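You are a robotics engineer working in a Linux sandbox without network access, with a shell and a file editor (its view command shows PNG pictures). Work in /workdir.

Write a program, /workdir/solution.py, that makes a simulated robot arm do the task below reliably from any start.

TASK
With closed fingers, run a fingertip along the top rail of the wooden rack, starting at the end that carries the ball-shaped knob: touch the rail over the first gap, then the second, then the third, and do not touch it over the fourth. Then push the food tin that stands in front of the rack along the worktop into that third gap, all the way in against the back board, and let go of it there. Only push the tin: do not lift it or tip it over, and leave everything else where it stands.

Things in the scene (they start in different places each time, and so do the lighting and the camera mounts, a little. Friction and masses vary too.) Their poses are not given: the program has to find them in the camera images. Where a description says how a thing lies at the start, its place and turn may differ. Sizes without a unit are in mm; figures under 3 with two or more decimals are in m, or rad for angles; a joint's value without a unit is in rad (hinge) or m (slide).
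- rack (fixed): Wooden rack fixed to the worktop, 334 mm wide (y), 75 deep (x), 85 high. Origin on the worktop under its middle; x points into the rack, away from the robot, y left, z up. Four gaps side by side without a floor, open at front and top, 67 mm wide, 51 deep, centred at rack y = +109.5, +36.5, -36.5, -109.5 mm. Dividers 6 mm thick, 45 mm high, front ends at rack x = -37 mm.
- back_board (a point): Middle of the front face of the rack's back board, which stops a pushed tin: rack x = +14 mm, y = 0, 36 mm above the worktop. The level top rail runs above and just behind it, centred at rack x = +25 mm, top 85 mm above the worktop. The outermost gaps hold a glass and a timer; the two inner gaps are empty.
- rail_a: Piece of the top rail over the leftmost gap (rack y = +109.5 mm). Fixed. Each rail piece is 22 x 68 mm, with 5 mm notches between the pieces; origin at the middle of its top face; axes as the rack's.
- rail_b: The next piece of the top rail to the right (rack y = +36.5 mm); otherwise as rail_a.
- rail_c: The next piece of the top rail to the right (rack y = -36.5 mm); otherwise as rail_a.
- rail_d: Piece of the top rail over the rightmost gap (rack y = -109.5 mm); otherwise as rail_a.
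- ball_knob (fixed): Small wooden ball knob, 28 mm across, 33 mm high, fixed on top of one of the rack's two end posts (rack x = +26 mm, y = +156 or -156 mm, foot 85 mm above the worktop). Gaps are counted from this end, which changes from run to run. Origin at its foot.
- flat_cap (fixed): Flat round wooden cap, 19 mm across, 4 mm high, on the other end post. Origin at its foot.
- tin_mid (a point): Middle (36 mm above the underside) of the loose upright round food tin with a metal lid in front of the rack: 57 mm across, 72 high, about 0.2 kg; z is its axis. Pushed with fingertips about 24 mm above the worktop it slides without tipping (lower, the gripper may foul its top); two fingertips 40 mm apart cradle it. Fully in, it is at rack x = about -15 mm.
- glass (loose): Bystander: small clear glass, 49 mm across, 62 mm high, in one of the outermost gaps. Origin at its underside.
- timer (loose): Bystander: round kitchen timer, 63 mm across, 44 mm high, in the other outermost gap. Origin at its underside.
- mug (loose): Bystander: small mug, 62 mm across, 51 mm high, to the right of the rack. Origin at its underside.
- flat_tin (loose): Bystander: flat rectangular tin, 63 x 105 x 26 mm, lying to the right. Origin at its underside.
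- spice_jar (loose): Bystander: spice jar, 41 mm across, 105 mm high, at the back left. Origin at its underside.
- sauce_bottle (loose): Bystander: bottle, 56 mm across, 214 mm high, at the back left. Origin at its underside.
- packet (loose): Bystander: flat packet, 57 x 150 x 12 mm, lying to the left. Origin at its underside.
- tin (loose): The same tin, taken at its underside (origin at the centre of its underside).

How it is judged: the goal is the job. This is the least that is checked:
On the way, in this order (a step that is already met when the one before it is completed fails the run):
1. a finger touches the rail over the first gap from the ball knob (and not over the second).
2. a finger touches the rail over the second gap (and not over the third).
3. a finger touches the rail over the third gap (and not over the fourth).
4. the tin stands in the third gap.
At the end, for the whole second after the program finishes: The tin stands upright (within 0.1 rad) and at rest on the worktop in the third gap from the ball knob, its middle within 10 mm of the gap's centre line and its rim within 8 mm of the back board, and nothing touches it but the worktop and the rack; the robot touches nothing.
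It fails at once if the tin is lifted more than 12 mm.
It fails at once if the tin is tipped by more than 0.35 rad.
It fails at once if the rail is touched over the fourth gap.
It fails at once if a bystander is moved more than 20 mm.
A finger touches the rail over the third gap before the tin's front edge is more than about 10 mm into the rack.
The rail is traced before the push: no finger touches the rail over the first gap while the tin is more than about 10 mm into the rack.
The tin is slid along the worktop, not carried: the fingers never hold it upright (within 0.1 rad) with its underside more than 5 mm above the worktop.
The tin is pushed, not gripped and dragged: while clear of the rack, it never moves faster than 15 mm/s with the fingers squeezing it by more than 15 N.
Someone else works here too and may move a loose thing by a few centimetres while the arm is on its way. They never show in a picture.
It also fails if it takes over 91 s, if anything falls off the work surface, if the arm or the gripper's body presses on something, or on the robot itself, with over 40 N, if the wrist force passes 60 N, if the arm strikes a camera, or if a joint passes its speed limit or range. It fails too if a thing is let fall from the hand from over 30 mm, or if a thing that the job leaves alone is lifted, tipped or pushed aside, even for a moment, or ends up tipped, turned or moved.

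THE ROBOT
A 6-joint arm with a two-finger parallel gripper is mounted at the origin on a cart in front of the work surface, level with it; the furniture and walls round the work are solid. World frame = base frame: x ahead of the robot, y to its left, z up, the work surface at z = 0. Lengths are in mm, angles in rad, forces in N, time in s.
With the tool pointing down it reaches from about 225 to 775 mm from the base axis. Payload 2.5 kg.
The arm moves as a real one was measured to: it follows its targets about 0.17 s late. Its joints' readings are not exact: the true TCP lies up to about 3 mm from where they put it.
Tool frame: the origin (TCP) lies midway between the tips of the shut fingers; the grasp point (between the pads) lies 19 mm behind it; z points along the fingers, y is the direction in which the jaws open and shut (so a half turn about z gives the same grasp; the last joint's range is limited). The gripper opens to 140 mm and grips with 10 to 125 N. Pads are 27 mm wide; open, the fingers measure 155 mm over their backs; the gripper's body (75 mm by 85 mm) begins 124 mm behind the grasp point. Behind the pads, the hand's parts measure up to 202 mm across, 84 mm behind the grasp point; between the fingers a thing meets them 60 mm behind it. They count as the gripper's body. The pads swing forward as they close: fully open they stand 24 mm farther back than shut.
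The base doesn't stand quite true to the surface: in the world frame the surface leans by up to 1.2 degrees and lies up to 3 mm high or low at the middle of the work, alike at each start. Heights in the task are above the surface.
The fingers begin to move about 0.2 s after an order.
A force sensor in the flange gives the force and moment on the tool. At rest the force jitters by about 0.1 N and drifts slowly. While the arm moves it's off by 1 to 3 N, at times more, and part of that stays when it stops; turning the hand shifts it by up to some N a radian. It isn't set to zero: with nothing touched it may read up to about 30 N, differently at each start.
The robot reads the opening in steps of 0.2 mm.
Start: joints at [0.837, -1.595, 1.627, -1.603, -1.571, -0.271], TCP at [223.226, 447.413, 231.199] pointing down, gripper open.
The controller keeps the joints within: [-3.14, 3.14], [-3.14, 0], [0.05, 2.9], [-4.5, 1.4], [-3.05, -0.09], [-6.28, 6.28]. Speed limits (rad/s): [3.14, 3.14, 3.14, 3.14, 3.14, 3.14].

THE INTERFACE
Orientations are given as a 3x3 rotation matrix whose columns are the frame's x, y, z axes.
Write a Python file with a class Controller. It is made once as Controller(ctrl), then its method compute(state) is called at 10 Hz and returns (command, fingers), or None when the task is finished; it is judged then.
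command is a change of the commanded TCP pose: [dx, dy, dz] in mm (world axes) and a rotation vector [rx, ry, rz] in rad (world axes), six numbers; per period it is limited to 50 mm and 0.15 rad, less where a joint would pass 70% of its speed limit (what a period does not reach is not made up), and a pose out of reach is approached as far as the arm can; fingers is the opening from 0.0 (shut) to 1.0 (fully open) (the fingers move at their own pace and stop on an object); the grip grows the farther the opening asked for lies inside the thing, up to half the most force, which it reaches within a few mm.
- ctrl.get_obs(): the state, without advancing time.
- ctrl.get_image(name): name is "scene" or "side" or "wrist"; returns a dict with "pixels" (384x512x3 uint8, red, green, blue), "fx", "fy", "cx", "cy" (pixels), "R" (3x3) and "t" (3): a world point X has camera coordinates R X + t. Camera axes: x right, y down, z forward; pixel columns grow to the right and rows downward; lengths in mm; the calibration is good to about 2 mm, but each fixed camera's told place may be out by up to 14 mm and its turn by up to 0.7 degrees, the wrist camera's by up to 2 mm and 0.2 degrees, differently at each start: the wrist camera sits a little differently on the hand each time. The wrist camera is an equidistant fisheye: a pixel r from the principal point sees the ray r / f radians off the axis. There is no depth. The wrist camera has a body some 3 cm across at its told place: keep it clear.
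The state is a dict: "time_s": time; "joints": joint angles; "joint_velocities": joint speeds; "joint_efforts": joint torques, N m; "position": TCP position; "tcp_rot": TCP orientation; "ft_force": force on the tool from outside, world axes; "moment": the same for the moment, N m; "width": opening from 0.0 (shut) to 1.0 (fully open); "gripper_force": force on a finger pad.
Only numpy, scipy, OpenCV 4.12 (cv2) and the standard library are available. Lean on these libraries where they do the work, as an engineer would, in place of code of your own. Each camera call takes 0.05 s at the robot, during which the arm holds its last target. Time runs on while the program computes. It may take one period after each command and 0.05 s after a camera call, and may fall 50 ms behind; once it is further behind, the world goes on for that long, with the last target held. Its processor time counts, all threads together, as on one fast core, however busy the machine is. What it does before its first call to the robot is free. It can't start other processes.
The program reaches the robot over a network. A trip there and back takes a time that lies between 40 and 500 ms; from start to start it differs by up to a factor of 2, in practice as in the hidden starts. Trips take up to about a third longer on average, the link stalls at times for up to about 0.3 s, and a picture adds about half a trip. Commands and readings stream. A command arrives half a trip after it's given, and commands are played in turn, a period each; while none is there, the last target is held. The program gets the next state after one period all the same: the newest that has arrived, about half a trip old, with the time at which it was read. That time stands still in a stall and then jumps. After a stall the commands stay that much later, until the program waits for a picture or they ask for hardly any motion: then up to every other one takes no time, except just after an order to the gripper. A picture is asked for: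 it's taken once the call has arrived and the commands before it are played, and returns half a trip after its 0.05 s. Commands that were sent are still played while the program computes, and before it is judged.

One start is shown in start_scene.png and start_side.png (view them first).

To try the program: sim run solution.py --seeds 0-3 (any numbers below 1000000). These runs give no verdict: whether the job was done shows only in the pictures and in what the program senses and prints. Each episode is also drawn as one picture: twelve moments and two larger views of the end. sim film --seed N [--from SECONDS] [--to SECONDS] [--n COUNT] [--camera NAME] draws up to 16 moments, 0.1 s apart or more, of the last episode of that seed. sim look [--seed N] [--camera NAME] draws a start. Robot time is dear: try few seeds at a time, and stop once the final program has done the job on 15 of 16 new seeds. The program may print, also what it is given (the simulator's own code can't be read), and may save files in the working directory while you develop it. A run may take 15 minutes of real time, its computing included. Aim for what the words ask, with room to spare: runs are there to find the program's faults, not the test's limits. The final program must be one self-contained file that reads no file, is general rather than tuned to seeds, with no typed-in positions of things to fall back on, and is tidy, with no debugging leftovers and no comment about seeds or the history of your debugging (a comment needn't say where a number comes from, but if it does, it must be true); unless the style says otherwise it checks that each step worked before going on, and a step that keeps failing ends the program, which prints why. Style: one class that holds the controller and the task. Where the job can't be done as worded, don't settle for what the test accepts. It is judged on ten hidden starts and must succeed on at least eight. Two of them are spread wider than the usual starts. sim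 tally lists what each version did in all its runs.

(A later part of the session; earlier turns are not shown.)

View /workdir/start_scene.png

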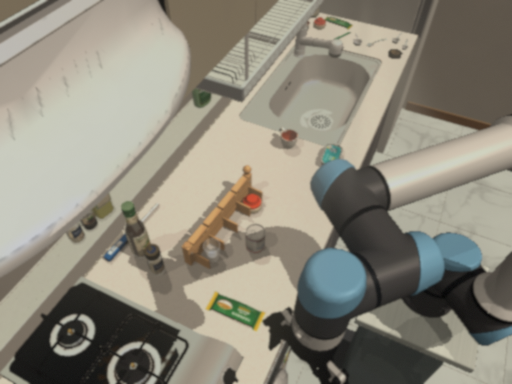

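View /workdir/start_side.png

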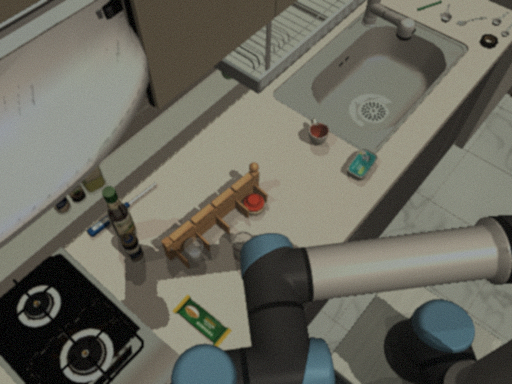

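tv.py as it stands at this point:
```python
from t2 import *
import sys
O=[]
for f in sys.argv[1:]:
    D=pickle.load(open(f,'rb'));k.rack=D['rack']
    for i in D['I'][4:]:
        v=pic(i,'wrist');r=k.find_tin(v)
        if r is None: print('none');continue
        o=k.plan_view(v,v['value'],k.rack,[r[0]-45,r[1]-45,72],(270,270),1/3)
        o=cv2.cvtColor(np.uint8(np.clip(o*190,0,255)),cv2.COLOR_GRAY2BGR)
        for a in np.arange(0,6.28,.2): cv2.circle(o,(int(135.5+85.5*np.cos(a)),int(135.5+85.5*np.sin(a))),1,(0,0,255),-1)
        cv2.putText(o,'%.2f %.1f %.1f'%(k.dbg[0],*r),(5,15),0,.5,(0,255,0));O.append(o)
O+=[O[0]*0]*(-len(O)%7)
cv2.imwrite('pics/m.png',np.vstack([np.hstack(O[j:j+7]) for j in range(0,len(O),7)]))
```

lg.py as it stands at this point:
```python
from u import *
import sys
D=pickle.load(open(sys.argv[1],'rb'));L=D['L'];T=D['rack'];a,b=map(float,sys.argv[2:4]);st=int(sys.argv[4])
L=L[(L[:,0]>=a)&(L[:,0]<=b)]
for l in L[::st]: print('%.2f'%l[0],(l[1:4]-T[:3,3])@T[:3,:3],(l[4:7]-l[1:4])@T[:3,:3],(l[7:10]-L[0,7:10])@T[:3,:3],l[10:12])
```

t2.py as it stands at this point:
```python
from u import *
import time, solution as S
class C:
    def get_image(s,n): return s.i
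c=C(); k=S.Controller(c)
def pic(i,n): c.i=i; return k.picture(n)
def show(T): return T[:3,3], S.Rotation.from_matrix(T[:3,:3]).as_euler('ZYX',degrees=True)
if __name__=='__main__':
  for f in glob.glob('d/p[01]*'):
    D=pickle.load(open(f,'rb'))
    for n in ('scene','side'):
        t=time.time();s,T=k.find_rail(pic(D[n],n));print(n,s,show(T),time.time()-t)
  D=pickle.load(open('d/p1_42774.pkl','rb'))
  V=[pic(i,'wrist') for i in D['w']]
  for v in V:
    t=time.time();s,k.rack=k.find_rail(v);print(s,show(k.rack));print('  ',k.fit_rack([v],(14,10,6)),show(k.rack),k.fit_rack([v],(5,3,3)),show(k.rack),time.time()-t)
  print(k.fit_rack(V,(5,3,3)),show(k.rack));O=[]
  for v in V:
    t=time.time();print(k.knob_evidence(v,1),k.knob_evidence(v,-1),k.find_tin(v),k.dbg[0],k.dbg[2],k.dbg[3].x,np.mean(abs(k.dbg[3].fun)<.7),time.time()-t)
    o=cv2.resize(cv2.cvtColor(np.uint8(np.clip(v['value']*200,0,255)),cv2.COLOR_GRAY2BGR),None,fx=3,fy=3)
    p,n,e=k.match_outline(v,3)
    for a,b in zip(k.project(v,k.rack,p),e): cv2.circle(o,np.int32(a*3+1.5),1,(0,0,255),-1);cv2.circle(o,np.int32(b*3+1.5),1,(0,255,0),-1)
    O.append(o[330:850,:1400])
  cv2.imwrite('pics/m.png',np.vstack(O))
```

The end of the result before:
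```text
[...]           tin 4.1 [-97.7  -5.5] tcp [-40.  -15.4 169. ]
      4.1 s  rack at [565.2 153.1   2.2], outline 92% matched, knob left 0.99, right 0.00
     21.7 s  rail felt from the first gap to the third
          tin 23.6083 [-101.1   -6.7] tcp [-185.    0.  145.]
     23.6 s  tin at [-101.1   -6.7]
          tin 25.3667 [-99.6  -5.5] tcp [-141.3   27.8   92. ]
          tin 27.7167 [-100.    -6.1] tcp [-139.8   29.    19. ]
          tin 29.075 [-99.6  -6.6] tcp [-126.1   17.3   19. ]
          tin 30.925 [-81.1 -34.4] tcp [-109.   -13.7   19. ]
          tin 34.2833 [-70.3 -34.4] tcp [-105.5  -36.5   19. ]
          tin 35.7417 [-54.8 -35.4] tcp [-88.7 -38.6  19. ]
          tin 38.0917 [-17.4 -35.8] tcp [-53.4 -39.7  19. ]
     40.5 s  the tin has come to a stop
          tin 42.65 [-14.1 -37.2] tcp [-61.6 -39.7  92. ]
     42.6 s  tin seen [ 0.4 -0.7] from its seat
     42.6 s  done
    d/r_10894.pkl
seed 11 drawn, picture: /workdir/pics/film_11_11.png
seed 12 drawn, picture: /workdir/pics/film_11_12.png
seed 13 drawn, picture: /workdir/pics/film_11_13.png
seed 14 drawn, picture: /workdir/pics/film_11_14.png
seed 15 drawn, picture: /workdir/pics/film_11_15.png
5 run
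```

```bash
cd /workdir; sed -i 's/%7)/%9)/; s/j+7/j+9/; s/len(O),7)/len(O),9)/' tv.py; python3 tv.py d/r_18473.pkl d/r_93218.pkl d/r_74537.pkl d/r_83931.pkl d/r_10894.pkl; python3 lg.py d/r_18473.pkl 40.2 43.2 1; python3 - <<'E'
from t2 import *
for f in glob.glob('d/r_*'):
    D=pickle.load(open(f,'rb'));k.rack=D['rack'];o=[]
    for i in D['I'][2:]:
        r=k.find_tin(pic(i,'wrist'));sc=k.dbg[1].copy();p=cv2.minMaxLoc(sc)[3];cv2.circle(sc,p,10,0,-1);o.append('%.2f/%.2f'%(k.dbg[0],sc.max()))
    print(f,*o)
E
```

View /workdir/pics/m.png

View /workdir/pics/film_11_11.png

```text
40.22 [-52.45 -34.16  18.89] [ 0.13 -0.01  0.12] [0. 0. 0.] [0.26 0.29]
40.32 [-52.45 -34.16  18.9 ] [ 0.43 -0.01  0.11] [ 0.12  0.02 -0.07] [0.26 0.29]
40.42 [-52.45 -34.16  18.89] [ 0.73 -0.01  0.12] [0.1  0.18 0.23] [0.26 0.29]
40.52 [-52.44 -34.15  18.89] [ 1.01 -0.02  0.12] [ 0.06  0.26 -0.01] [0.26 0.3 ]
40.62 [-52.26 -34.16  18.9 ] [ 1.14 -0.01  0.11] [0.39 0.14 0.07] [0.26 0.29]
40.72 [-52.01 -34.16  18.89] [ 1.19 -0.01  0.12] [0.15 0.21 0.15] [0.26 0.29]
40.82 [-51.73 -34.16  18.89] [ 1.2  -0.01  0.12] [ 0.31  0.04 -0.07] [0.26 0.29]
40.92 [-51.43 -34.17  18.9 ] [ 1.2  -0.    0.11] [ 0.35 -0.05  0.18] [0.26 0.3 ]
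41.02 [-51.13 -34.17  18.9 ] [ 1.2  -0.    0.11] [0.26 0.1  0.25] [0.26 0.29]
41.12 [-50.84 -34.16  18.89] [ 1.2  -0.01  0.12] [ 0.36 -0.08  0.09] [0.26 0.29]
41.22 [-50.54 -34.17  18.9 ] [ 1.2  -0.    0.11] [ 0.14 -0.09  0.06] [0.26 0.29]
41.32 [-50.24 -34.17  18.89] [ 1.2  -0.    0.12] [ 0.4  -0.05  0.39] [0.26 0.29]
41.42 [-49.94 -34.17  18.9 ] [ 1.2  -0.01  0.11] [ 0.3  -0.01  0.17] [0.26 0.29]
41.52 [-49.64 -34.17  18.89] [ 1.2  -0.    0.12] [ 0.2  -0.08  0.11] [0.26 0.29]
41.62 [-49.44 -34.16  18.82] [ 1.2  -0.01  0.19] [-0.66 -0.07  0.02] [0.26 0.74]
41.72 [-49.27 -34.15  18.73] [ 1.2  -0.03  0.28] [-1.93 -0.06  0.39] [0.26 1.33]
41.82 [-49.12 -34.15  18.62] [ 1.2  -0.02  0.39] [-3.66 -0.07  1.12] [0.26 2.04]
41.92 [-49.01 -34.14  18.55] [0. 0. 0.] [-5.33 -0.22  2.45] [0.26 2.74]
42.02 [-48.9  -34.14  18.49] [-0.85 -0.01  0.06] [-7.21 -0.16  3.39] [0.26 3.37]
42.12 [-48.89 -34.14  18.43] [-2.37 -0.    0.11] [-7.59  0.01  3.89] [0.26 3.56]
42.22 [-49.12 -34.17  18.41] [-4.39  0.03  0.14] [-3.59 -0.05  2.78] [0.26 2.08]
42.32 [-49.56 -34.15  18.5 ] [-6.94  0.01  0.05] [ 0.41 -0.05  1.21] [0.26 0.45]
42.42 [-50.61 -34.15  18.57] [-8.15  0.01 -0.03] [1.36 0.26 0.87] [0.26 0.  ]
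42.52 [-52.47 -34.15  18.55] [-7.79  0.01 -0.  ] [ 1.55 -0.08  0.57] [0.26 0.  ]
42.62 [-54.93 -34.14  18.52] [-6.07  0.    0.02] [ 1.29 -0.29  0.58] [0.26 0.  ]
42.72 [-57.23 -34.15  18.58] [-3.78  0.01  2.26] [1.06 0.2  0.68] [0.26 0.  ]
42.82 [-59.1  -34.14  18.56] [-1.91 -0.    6.88] [ 1.25 -0.06  0.86] [0.26 0.  ]
42.92 [-60.32 -34.13  18.7 ] [-0.68 -0.01 13.62] [1.43 0.13 0.59] [0.26 0.  ]
43.02 [-60.84 -34.14  20.12] [-0.17 -0.01 21.38] [1.06 0.2  0.31] [0.26 0.  ]
43.12 [-61.01 -34.14  23.48] [ 0.  -0.  27.2] [ 0.99  0.33 -0.4 ] [0.26 0.  ]
d/r_74537.pkl 0.52/0.40 0.42/0.41 0.71/0.41 0.63/0.44 0.70/0.41 0.66/0.42 0.63/0.32 0.67/0.35 0.63/0.37 0.63/0.42 0.59/0.47
d/r_93218.pkl 0.60/0.37 0.39/0.39 0.76/0.55 0.69/0.40 0.73/0.40 0.64/0.36 0.65/0.33 0.65/0.36 0.64/0.40 0.64/0.44 0.64/0.58
d/r_83931.pkl 0.54/0.38 0.64/0.37 0.71/0.50 0.66/0.36 0.69/0.37 0.65/0.32 0.66/0.35 0.60/0.36 0.61/0.46 0.66/0.38 0.63/0.45
d/r_10894.pkl 0.53/0.39 0.68/0.39 0.73/0.46 0.71/0.35 0.74/0.37 0.69/0.39 0.66/0.32 0.68/0.34 0.66/0.36 0.72/0.37 0.65/0.42
d/r_28425.pkl 0.64/0.38 0.60/0.39 0.71/0.44 0.70/0.35 0.76/0.38 0.72/0.35 0.69/0.34 0.69/0.36 0.66/0.41 0.64/0.40
d/r_18473.pkl 0.70/0.48 0.69/0.45 0.73/0.35 0.70/0.33 0.72/0.35 0.69/0.40 0.68/0.33 0.69/0.32 0.66/0.34 0.66/0.40 0.68/0.50
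```

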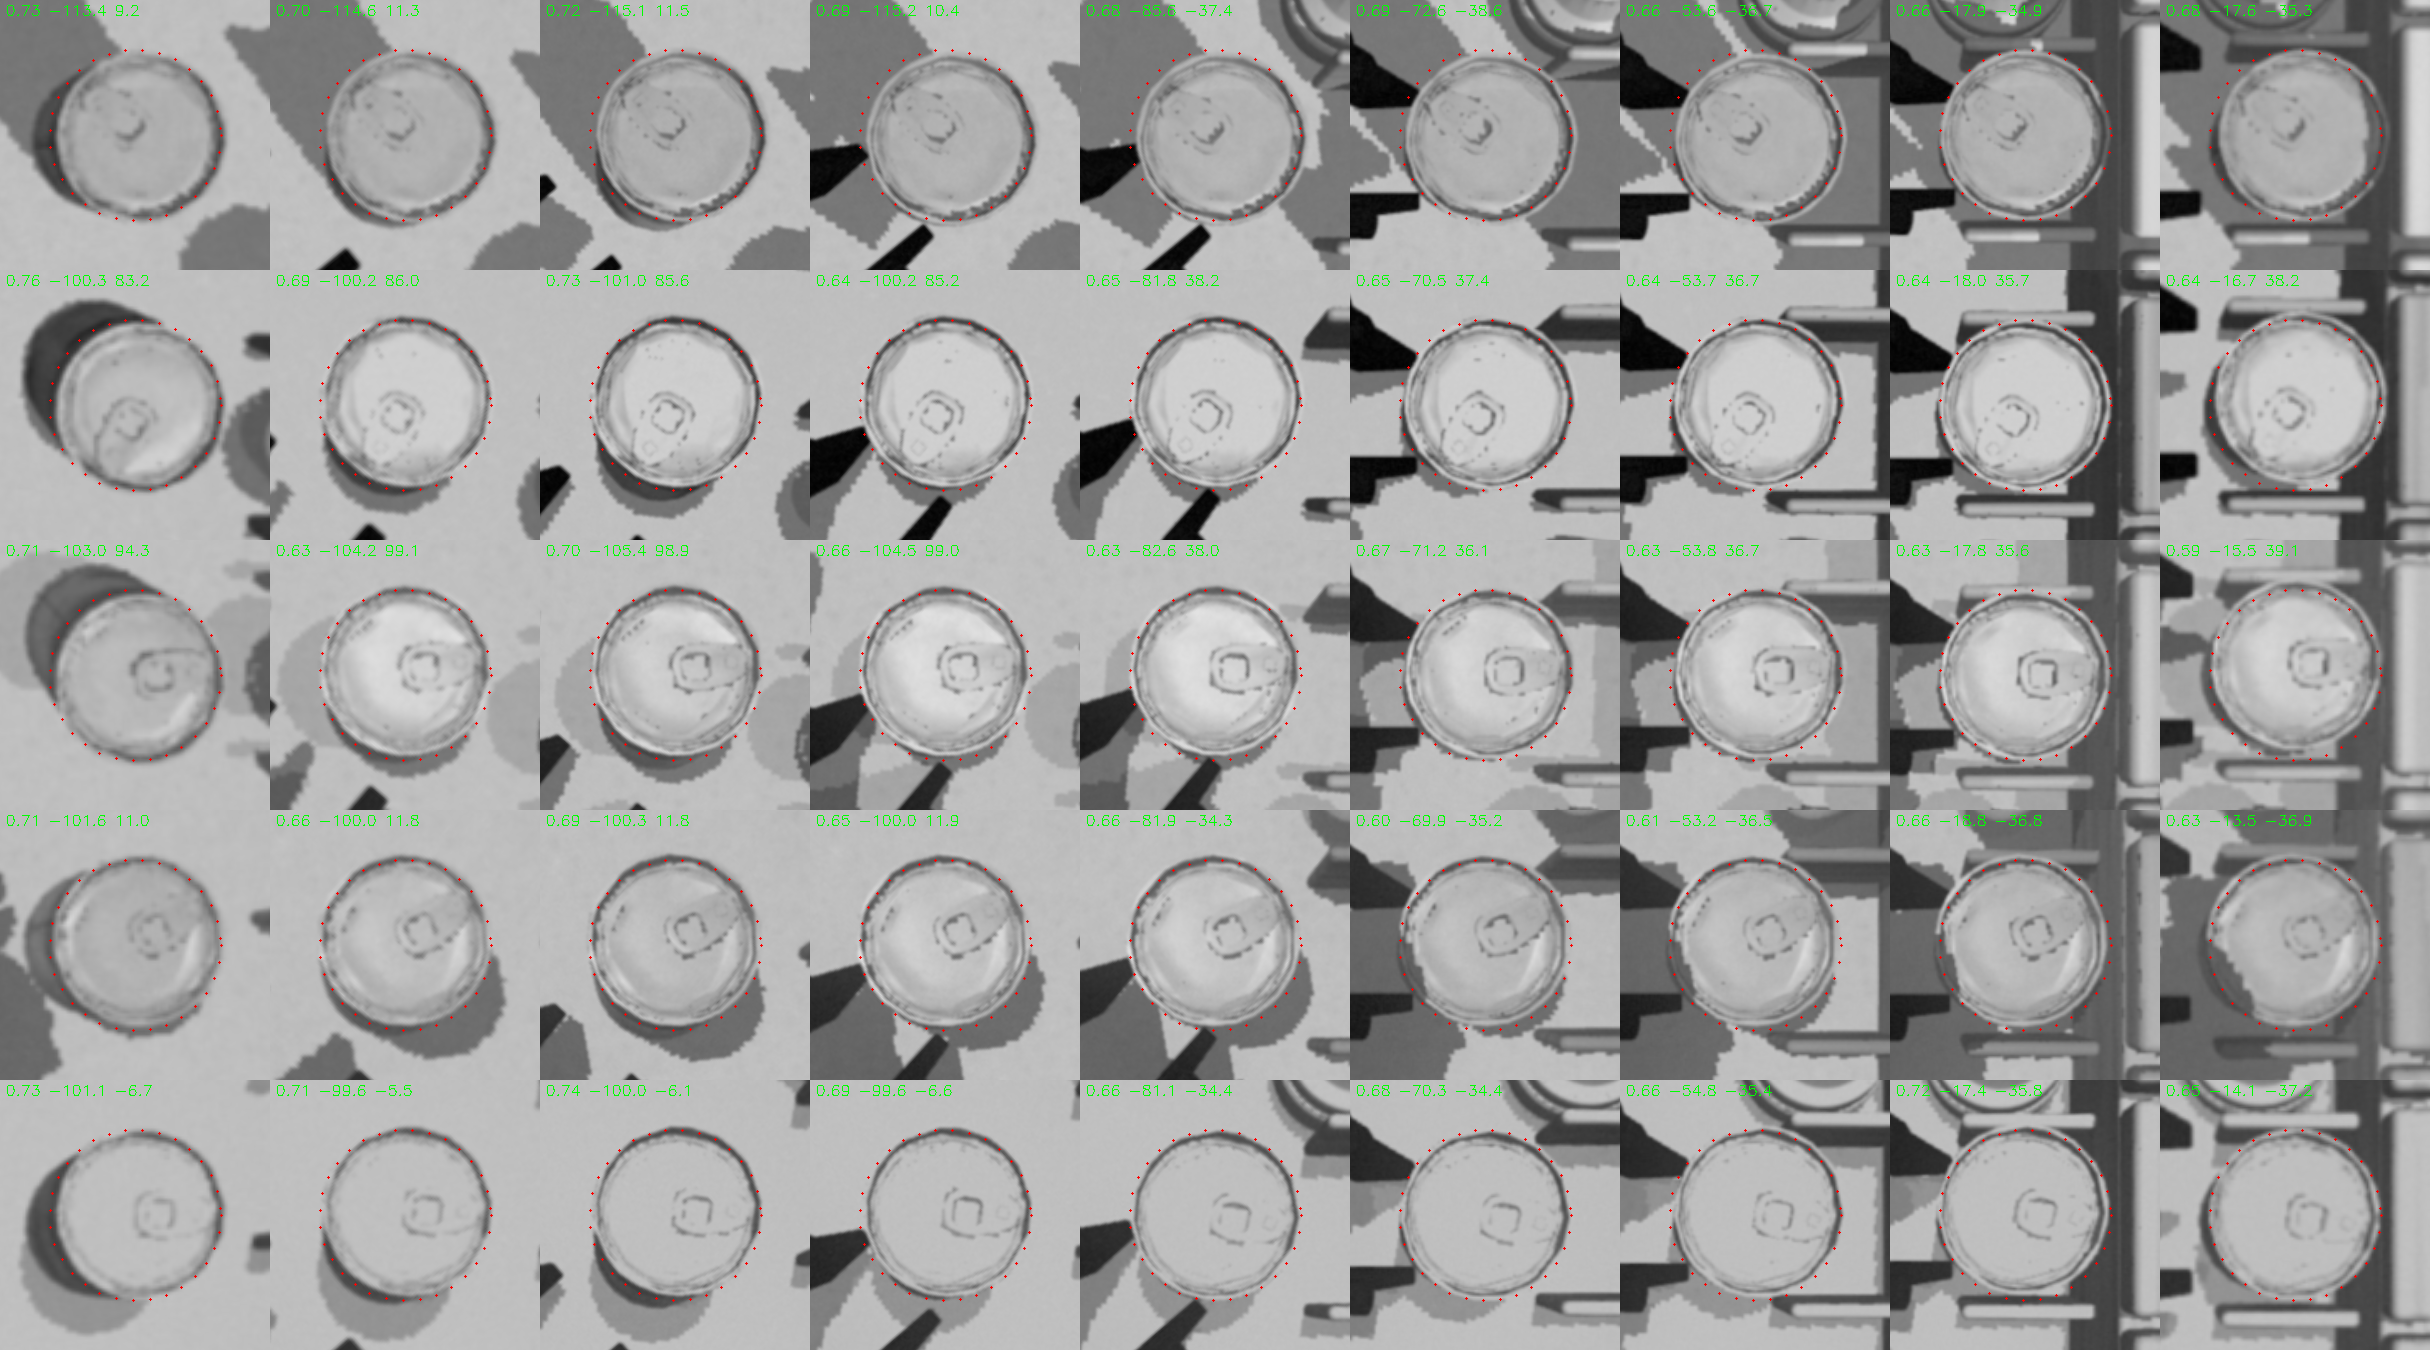

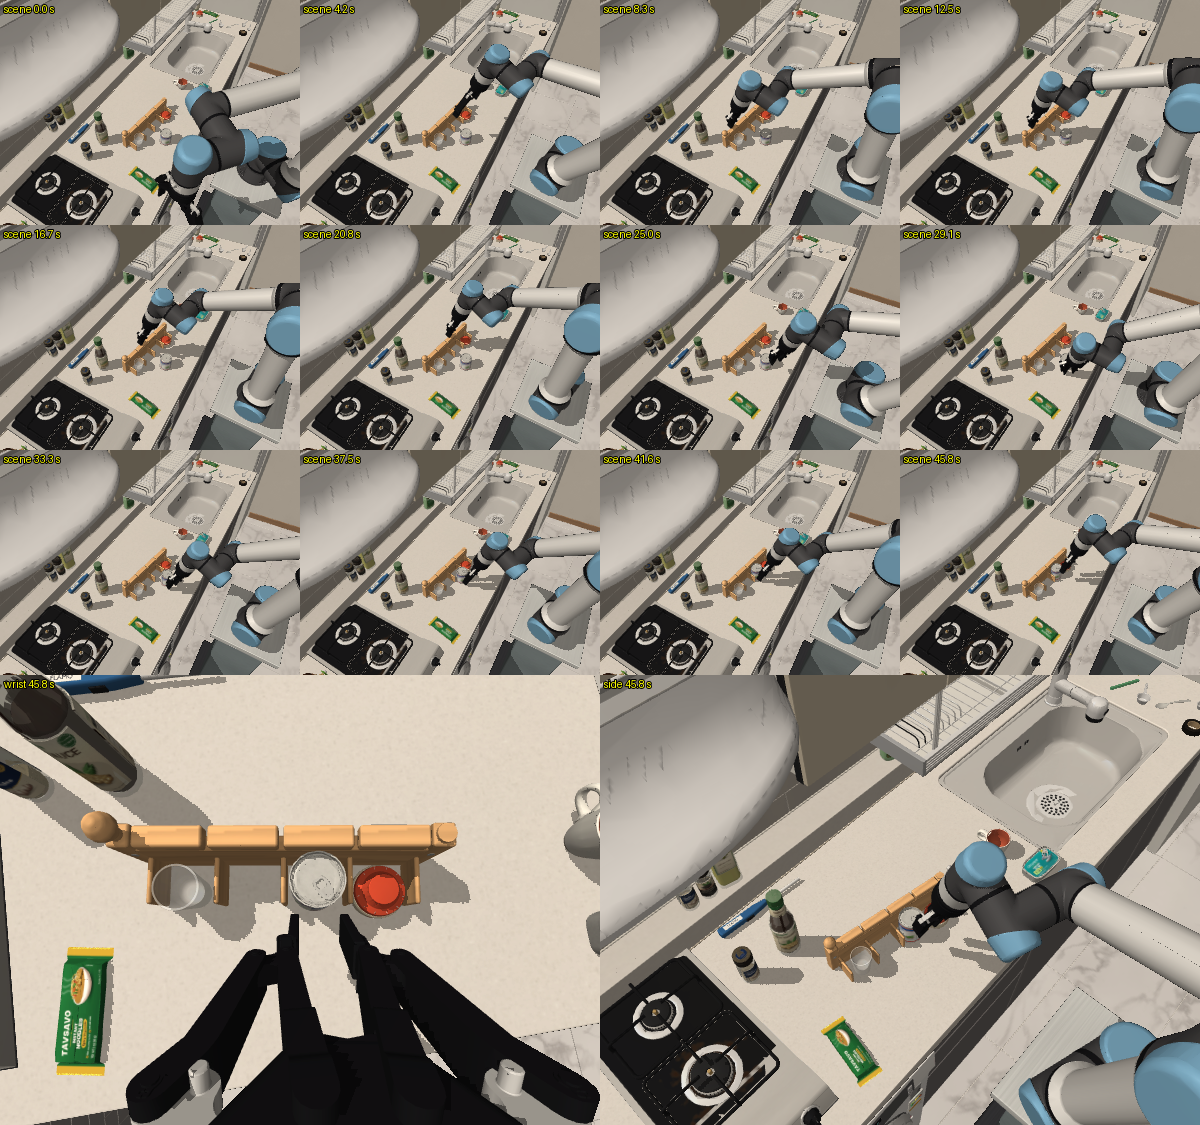

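```bash
cd /workdir; cat > t3.py <<'E'
from t2 import *
from scipy.optimize import minimize
corner,size=np.array([-320.,-300,72]),(370,600)
DS=[]
for f in sorted(glob.glob('d/r_*')):
    D=pickle.load(open(f,'rb'));k.rack=D['rack'];o=[]
    for i in D['I'][2:]:
        v=pic(i,'wrist');o.append((k.plan_view(v,v['value'],k.rack,corner,size,1.),k.plan_view(v,v['saturation'],k.rack,corner,size,1.),k.to_rack(i['tcp']),k.find_tin(v)))
    DS.append(o)
def det(value,sat,r0,sg,g0,sect=0):
    shade=cv2.GaussianBlur(np.log(value+.05),(0,0),.6)
    g=(cv2.Sobel(shade,-1,1,0)+1j*cv2.Sobel(shade,-1,0,1))/8
    rows,cols=np.mgrid[-32:33,-32:33];off=cols+1j*rows
    ring=np.exp(-.5*((abs(off)-r0)/sg)**2);ring/=ring.sum()
    w=abs(g)**2/(abs(g)**2+g0**2);sc=0
    H=(2,) if not sect else tuple(range(2,2*sect+1,2))
    for h in H:
        e=(w*np.exp(1j*h*np.angle(g))).astype(np.complex64);kk=ring*np.exp(1j*h*np.angle(off))
        sc=sc+(cv2.filter2D(e.real,-1,kk.real)+cv2.filter2D(e.imag,-1,kk.imag))/len(H)
    y,x=np.indices(sc.shape)+corner[1::-1,None,None]
    sc[(x>-47)&(abs(y)>73)]=0;sc[cv2.blur(sat,(25,25))>.3]=0
    _,b,_,p=cv2.minMaxLoc(sc)
    near=np.hypot(x-x[p[::-1]],y-y[p[::-1]])<8
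    w=np.maximum(sc-.85*b,0)*near
    return np.array([(w*x).sum(),(w*y).sum()])/w.sum(),b,sc[~near].max()
def ev(fn,name):
    E=[];F=[];B=[];N=[];St=[]
    for o in DS:
        R=[fn(*q) for q in o];P=np.array([r[0] for r in R]);T=np.array([q[2][:2] for q in o]);d=(P-T)[-4:]
        E.append([d[:3,0].std(),d[:,1].std()]);F.append(P[-1,0]+14.5);B+=[r[1] for r in R[2:]];N+=[r[2] for r in R];St.append(np.linalg.norm(P[2]-P[3]))
    print(name,'sd',np.mean(E,0),'final',np.array(F),'static',np.array(St),'true min %.2f false max %.2f'%(min(B),max(N)))
if __name__=='__main__':
  ev(lambda v,s,t,o:(o,0,0),'old')
  for a in [(27.5,1.3,.02,0),(27.5,1.3,.02,3),(27.5,1.3,.02,5),(27,2,.02,4),(27,2,.01,4),(28,1.3,.02,4),(26.5,1.5,.015,4),(27,2,.04,4)]:
    ev(lambda v,s,t,o:det(v,s,*a),a)
E
python3 t3.py
```

```text
old sd [0.66 0.75] final [ 0.44 -3.06 -0.14 -1.05  0.96 -2.2 ] static [1.87 2.38 3.84 4.95 1.81 2.83] true min 0.00 false max 0.00
(27.5, 1.3, 0.02, 0) sd [0.25 0.67] final [-0.43 -2.61 -0.73 -1.5  -0.77 -2.9 ] static [1.73 3.09 1.78 6.07 0.86 2.96] true min 0.59 false max 0.60
(27.5, 1.3, 0.02, 3) sd [0.31 0.42] final [ 0.66 -1.99 -0.06 -0.6  -0.27 -2.47] static [1.19 2.25 1.91 3.93 1.09 1.58] true min 0.42 false max 0.45
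(27.5, 1.3, 0.02, 5) sd [0.3  0.31] final [ 1.16 -0.53  0.12 -0.21  0.74 -0.46] static [0.85 1.91 1.74 3.08 1.13 1.35] true min 0.34 false max 0.37
(27, 2, 0.02, 4) sd [0.28 0.42] final [ 0.38 -1.75 -0.41 -0.52  0.04 -1.11] static [1.27 2.21 1.41 5.05 1.19 2.  ] true min 0.33 false max 0.35
(27, 2, 0.01, 4) sd [0.3  0.46] final [ 0.6  -1.76 -0.39 -0.37 -0.17 -1.25] static [1.2  2.15 1.25 5.22 1.17 1.99] true min 0.35 false max 0.38
(28, 1.3, 0.02, 4) sd [0.3  0.28] final [ 1.1   0.21  0.03 -0.34  0.23 -0.81] static [0.69 2.05 1.9  3.1  0.95 1.49] true min 0.39 false max 0.40
(26.5, 1.5, 0.015, 4) sd [0.38 0.61] final [ 1.1  -2.28 -0.46 -0.12  0.45 -0.17] static [1.48 1.83 0.66 5.74 1.73 2.38] true min 0.34 false max 0.41
(27, 2, 0.04, 4) sd [0.25 0.39] final [ 0.08 -1.75 -0.4  -0.77  0.47 -0.89] static [1.25 2.33 1.7  4.71 1.18 2.09] true min 0.29 false max 0.32
```

```bash
cd /workdir; python3 - <<'E'
from t3 import *
for o in DS:
    print(*['%.2f/%.2f'%det(v,s,28,1.3,.02,4)[1:] for v,s,t,_ in o])
E
sed -n '/def stow_tin/,/--- motion/p' solution.py
```

```text
0.36/0.19 0.52/0.20 0.57/0.28 0.51/0.20 0.55/0.20 0.49/0.15 0.47/0.16 0.47/0.18 0.43/0.18 0.48/0.19 0.42/0.22
0.57/0.20 0.54/0.36 0.58/0.29 0.55/0.18 0.57/0.24 0.52/0.18 0.51/0.17 0.47/0.18 0.41/0.18 0.44/0.17 0.49/0.25
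0.48/0.16 0.40/0.28 0.57/0.26 0.52/0.20 0.58/0.25 0.54/0.21 0.51/0.21 0.47/0.21 0.46/0.20 0.46/0.19
0.41/0.27 0.20/0.17 0.54/0.21 0.43/0.25 0.53/0.28 0.45/0.18 0.41/0.16 0.43/0.14 0.39/0.15 0.42/0.17 0.42/0.16
0.34/0.16 0.44/0.18 0.54/0.29 0.53/0.17 0.56/0.23 0.50/0.17 0.48/0.16 0.41/0.17 0.41/0.23 0.43/0.18 0.41/0.18
0.41/0.40 0.26/0.23 0.59/0.38 0.49/0.24 0.55/0.23 0.47/0.18 0.45/0.17 0.46/0.17 0.43/0.18 0.44/0.19 0.41/0.29
    def stow_tin(self, gap_y):
        """Push the tin into the gap, starting afresh whenever it is not where it should be."""
        self.opening = CRADLE / FULL_OPENING
        tin = yield from self.search_tin()
        for _ in range(6):
            yield from self.push_tin(tin, gap_y)
            yield from self.withdraw()
            tin = self.find_tin((yield from self.look()))
            if tin is None:
                tin = yield from self.search_tin()
            miss = tin - [SEAT_X, gap_y]
            self.report(f"tin seen {miss.round(1)} from its seat")
            if abs(miss[0]) < 4 and abs(miss[1]) < 8:
                return
        raise RuntimeError("the tin did not get to the back of the gap")

    def search_tin(self):
        for place in ([-185, 0, TRAVEL_Z], [-250, 0, 200], [-150, 70, 180], [-150, -70, 180]):
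            yield from self.move(*self.hand_pose(place), 200)
            tin = self.find_tin((yield from self.look()))
            if tin is not None:
                self.report(f"tin at {tin.round(1)}")
                return tin
        raise RuntimeError("the tin is not to be seen")

    def push_tin(self, tin, gap_y):
        """One try: come down behind the tin, line it up with the gap and push it home."""
        lined_up = np.array([max(STAGE_X, tin[0]), gap_y])
        ahead, across = lined_up - tin
        off_line = abs(across) > 6
        if tin[0] > MOUTH_X and abs(across) > PITCH / 2:
            raise RuntimeError("the tin is caught in another gap")
        # The cradle also holds a slanting push, and turning less keeps the hand off the rack.
        heading = 0.7 * np.arctan2(across, ahead) if off_line else 0.0

        yield from self.move(*self.cradle_pose(tin, heading, STANDOFF, HOVER_Z), 150)
        yield from self.set_fingers(CRADLE)
        if (tin := (yield from self.expect_tin(tin))) is None:
            return
        if (yield from self.step_to(tin, heading, 50, STANDOFF)) is None:
            return
        if off_line:
            for place in (tin, lined_up):
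                if (yield from self.step_to(place, heading, 35)) is None:
                    return
            for share in self.ramp(abs(heading) / 0.7):
                room = min(4, 40 * share)
                yield self.command(*self.cradle_pose(lined_up, (1 - share) * heading, room))
            yield from self.settle()
            tin = lined_up

        # The camera measured both tin and rack, so its view of the cradled tin corrects the aim.
        offset = np.zeros(2)
        for x in (MOUTH_X - 5, MOUTH_X + 12, SEAT_X - 5):
            if x > tin[0]:
                goal = np.array([x, gap_y])
                if (tin := (yield from self.step_to(goal - offset, 0.0, 22))) is None:
                    return
                offset += tin - goal
        unloaded = yield from self.tare()
        if (yield from self.creep(self.rack[:3, 0], STANDOFF + 10, unloaded, 4.0)):
            self.report("the tin has come to a stop")

    def step_to(self, place, heading, speed, room=0.0):
        """Take the cradle to a place. Return the tin's place, or None if blocked or it is lost."""
        if (yield from self.move(*self.cradle_pose(place, heading, room), speed, limit=10.0)):
            return (yield from self.expect_tin(place))
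        self.report("the fingers are blocked")
        return None

    def expect_tin(self, place):
        """Look for the tin. Return where it is if that is near the place, else None."""
        tin = self.find_tin((yield from self.look()))
        if tin is not None and np.linalg.norm(tin - place) < 8:
            return tin
        self.report(f"the tin is not at {place.round(1)}")
        return None

    def withdraw(self):
        """Back away from the tin, then rise clear of it."""
        if self.to_rack(self.target)[2] < HOVER_Z - 1:
            back = np.cross(self.target_rot[:, 1], self.rack[:3, 2])
            yield from self.move(self.target + 12 * back, self.target_rot, 40)
            yield from self.rise(HOVER_Z)

    # ---------------------------------------------------------------- motion
```

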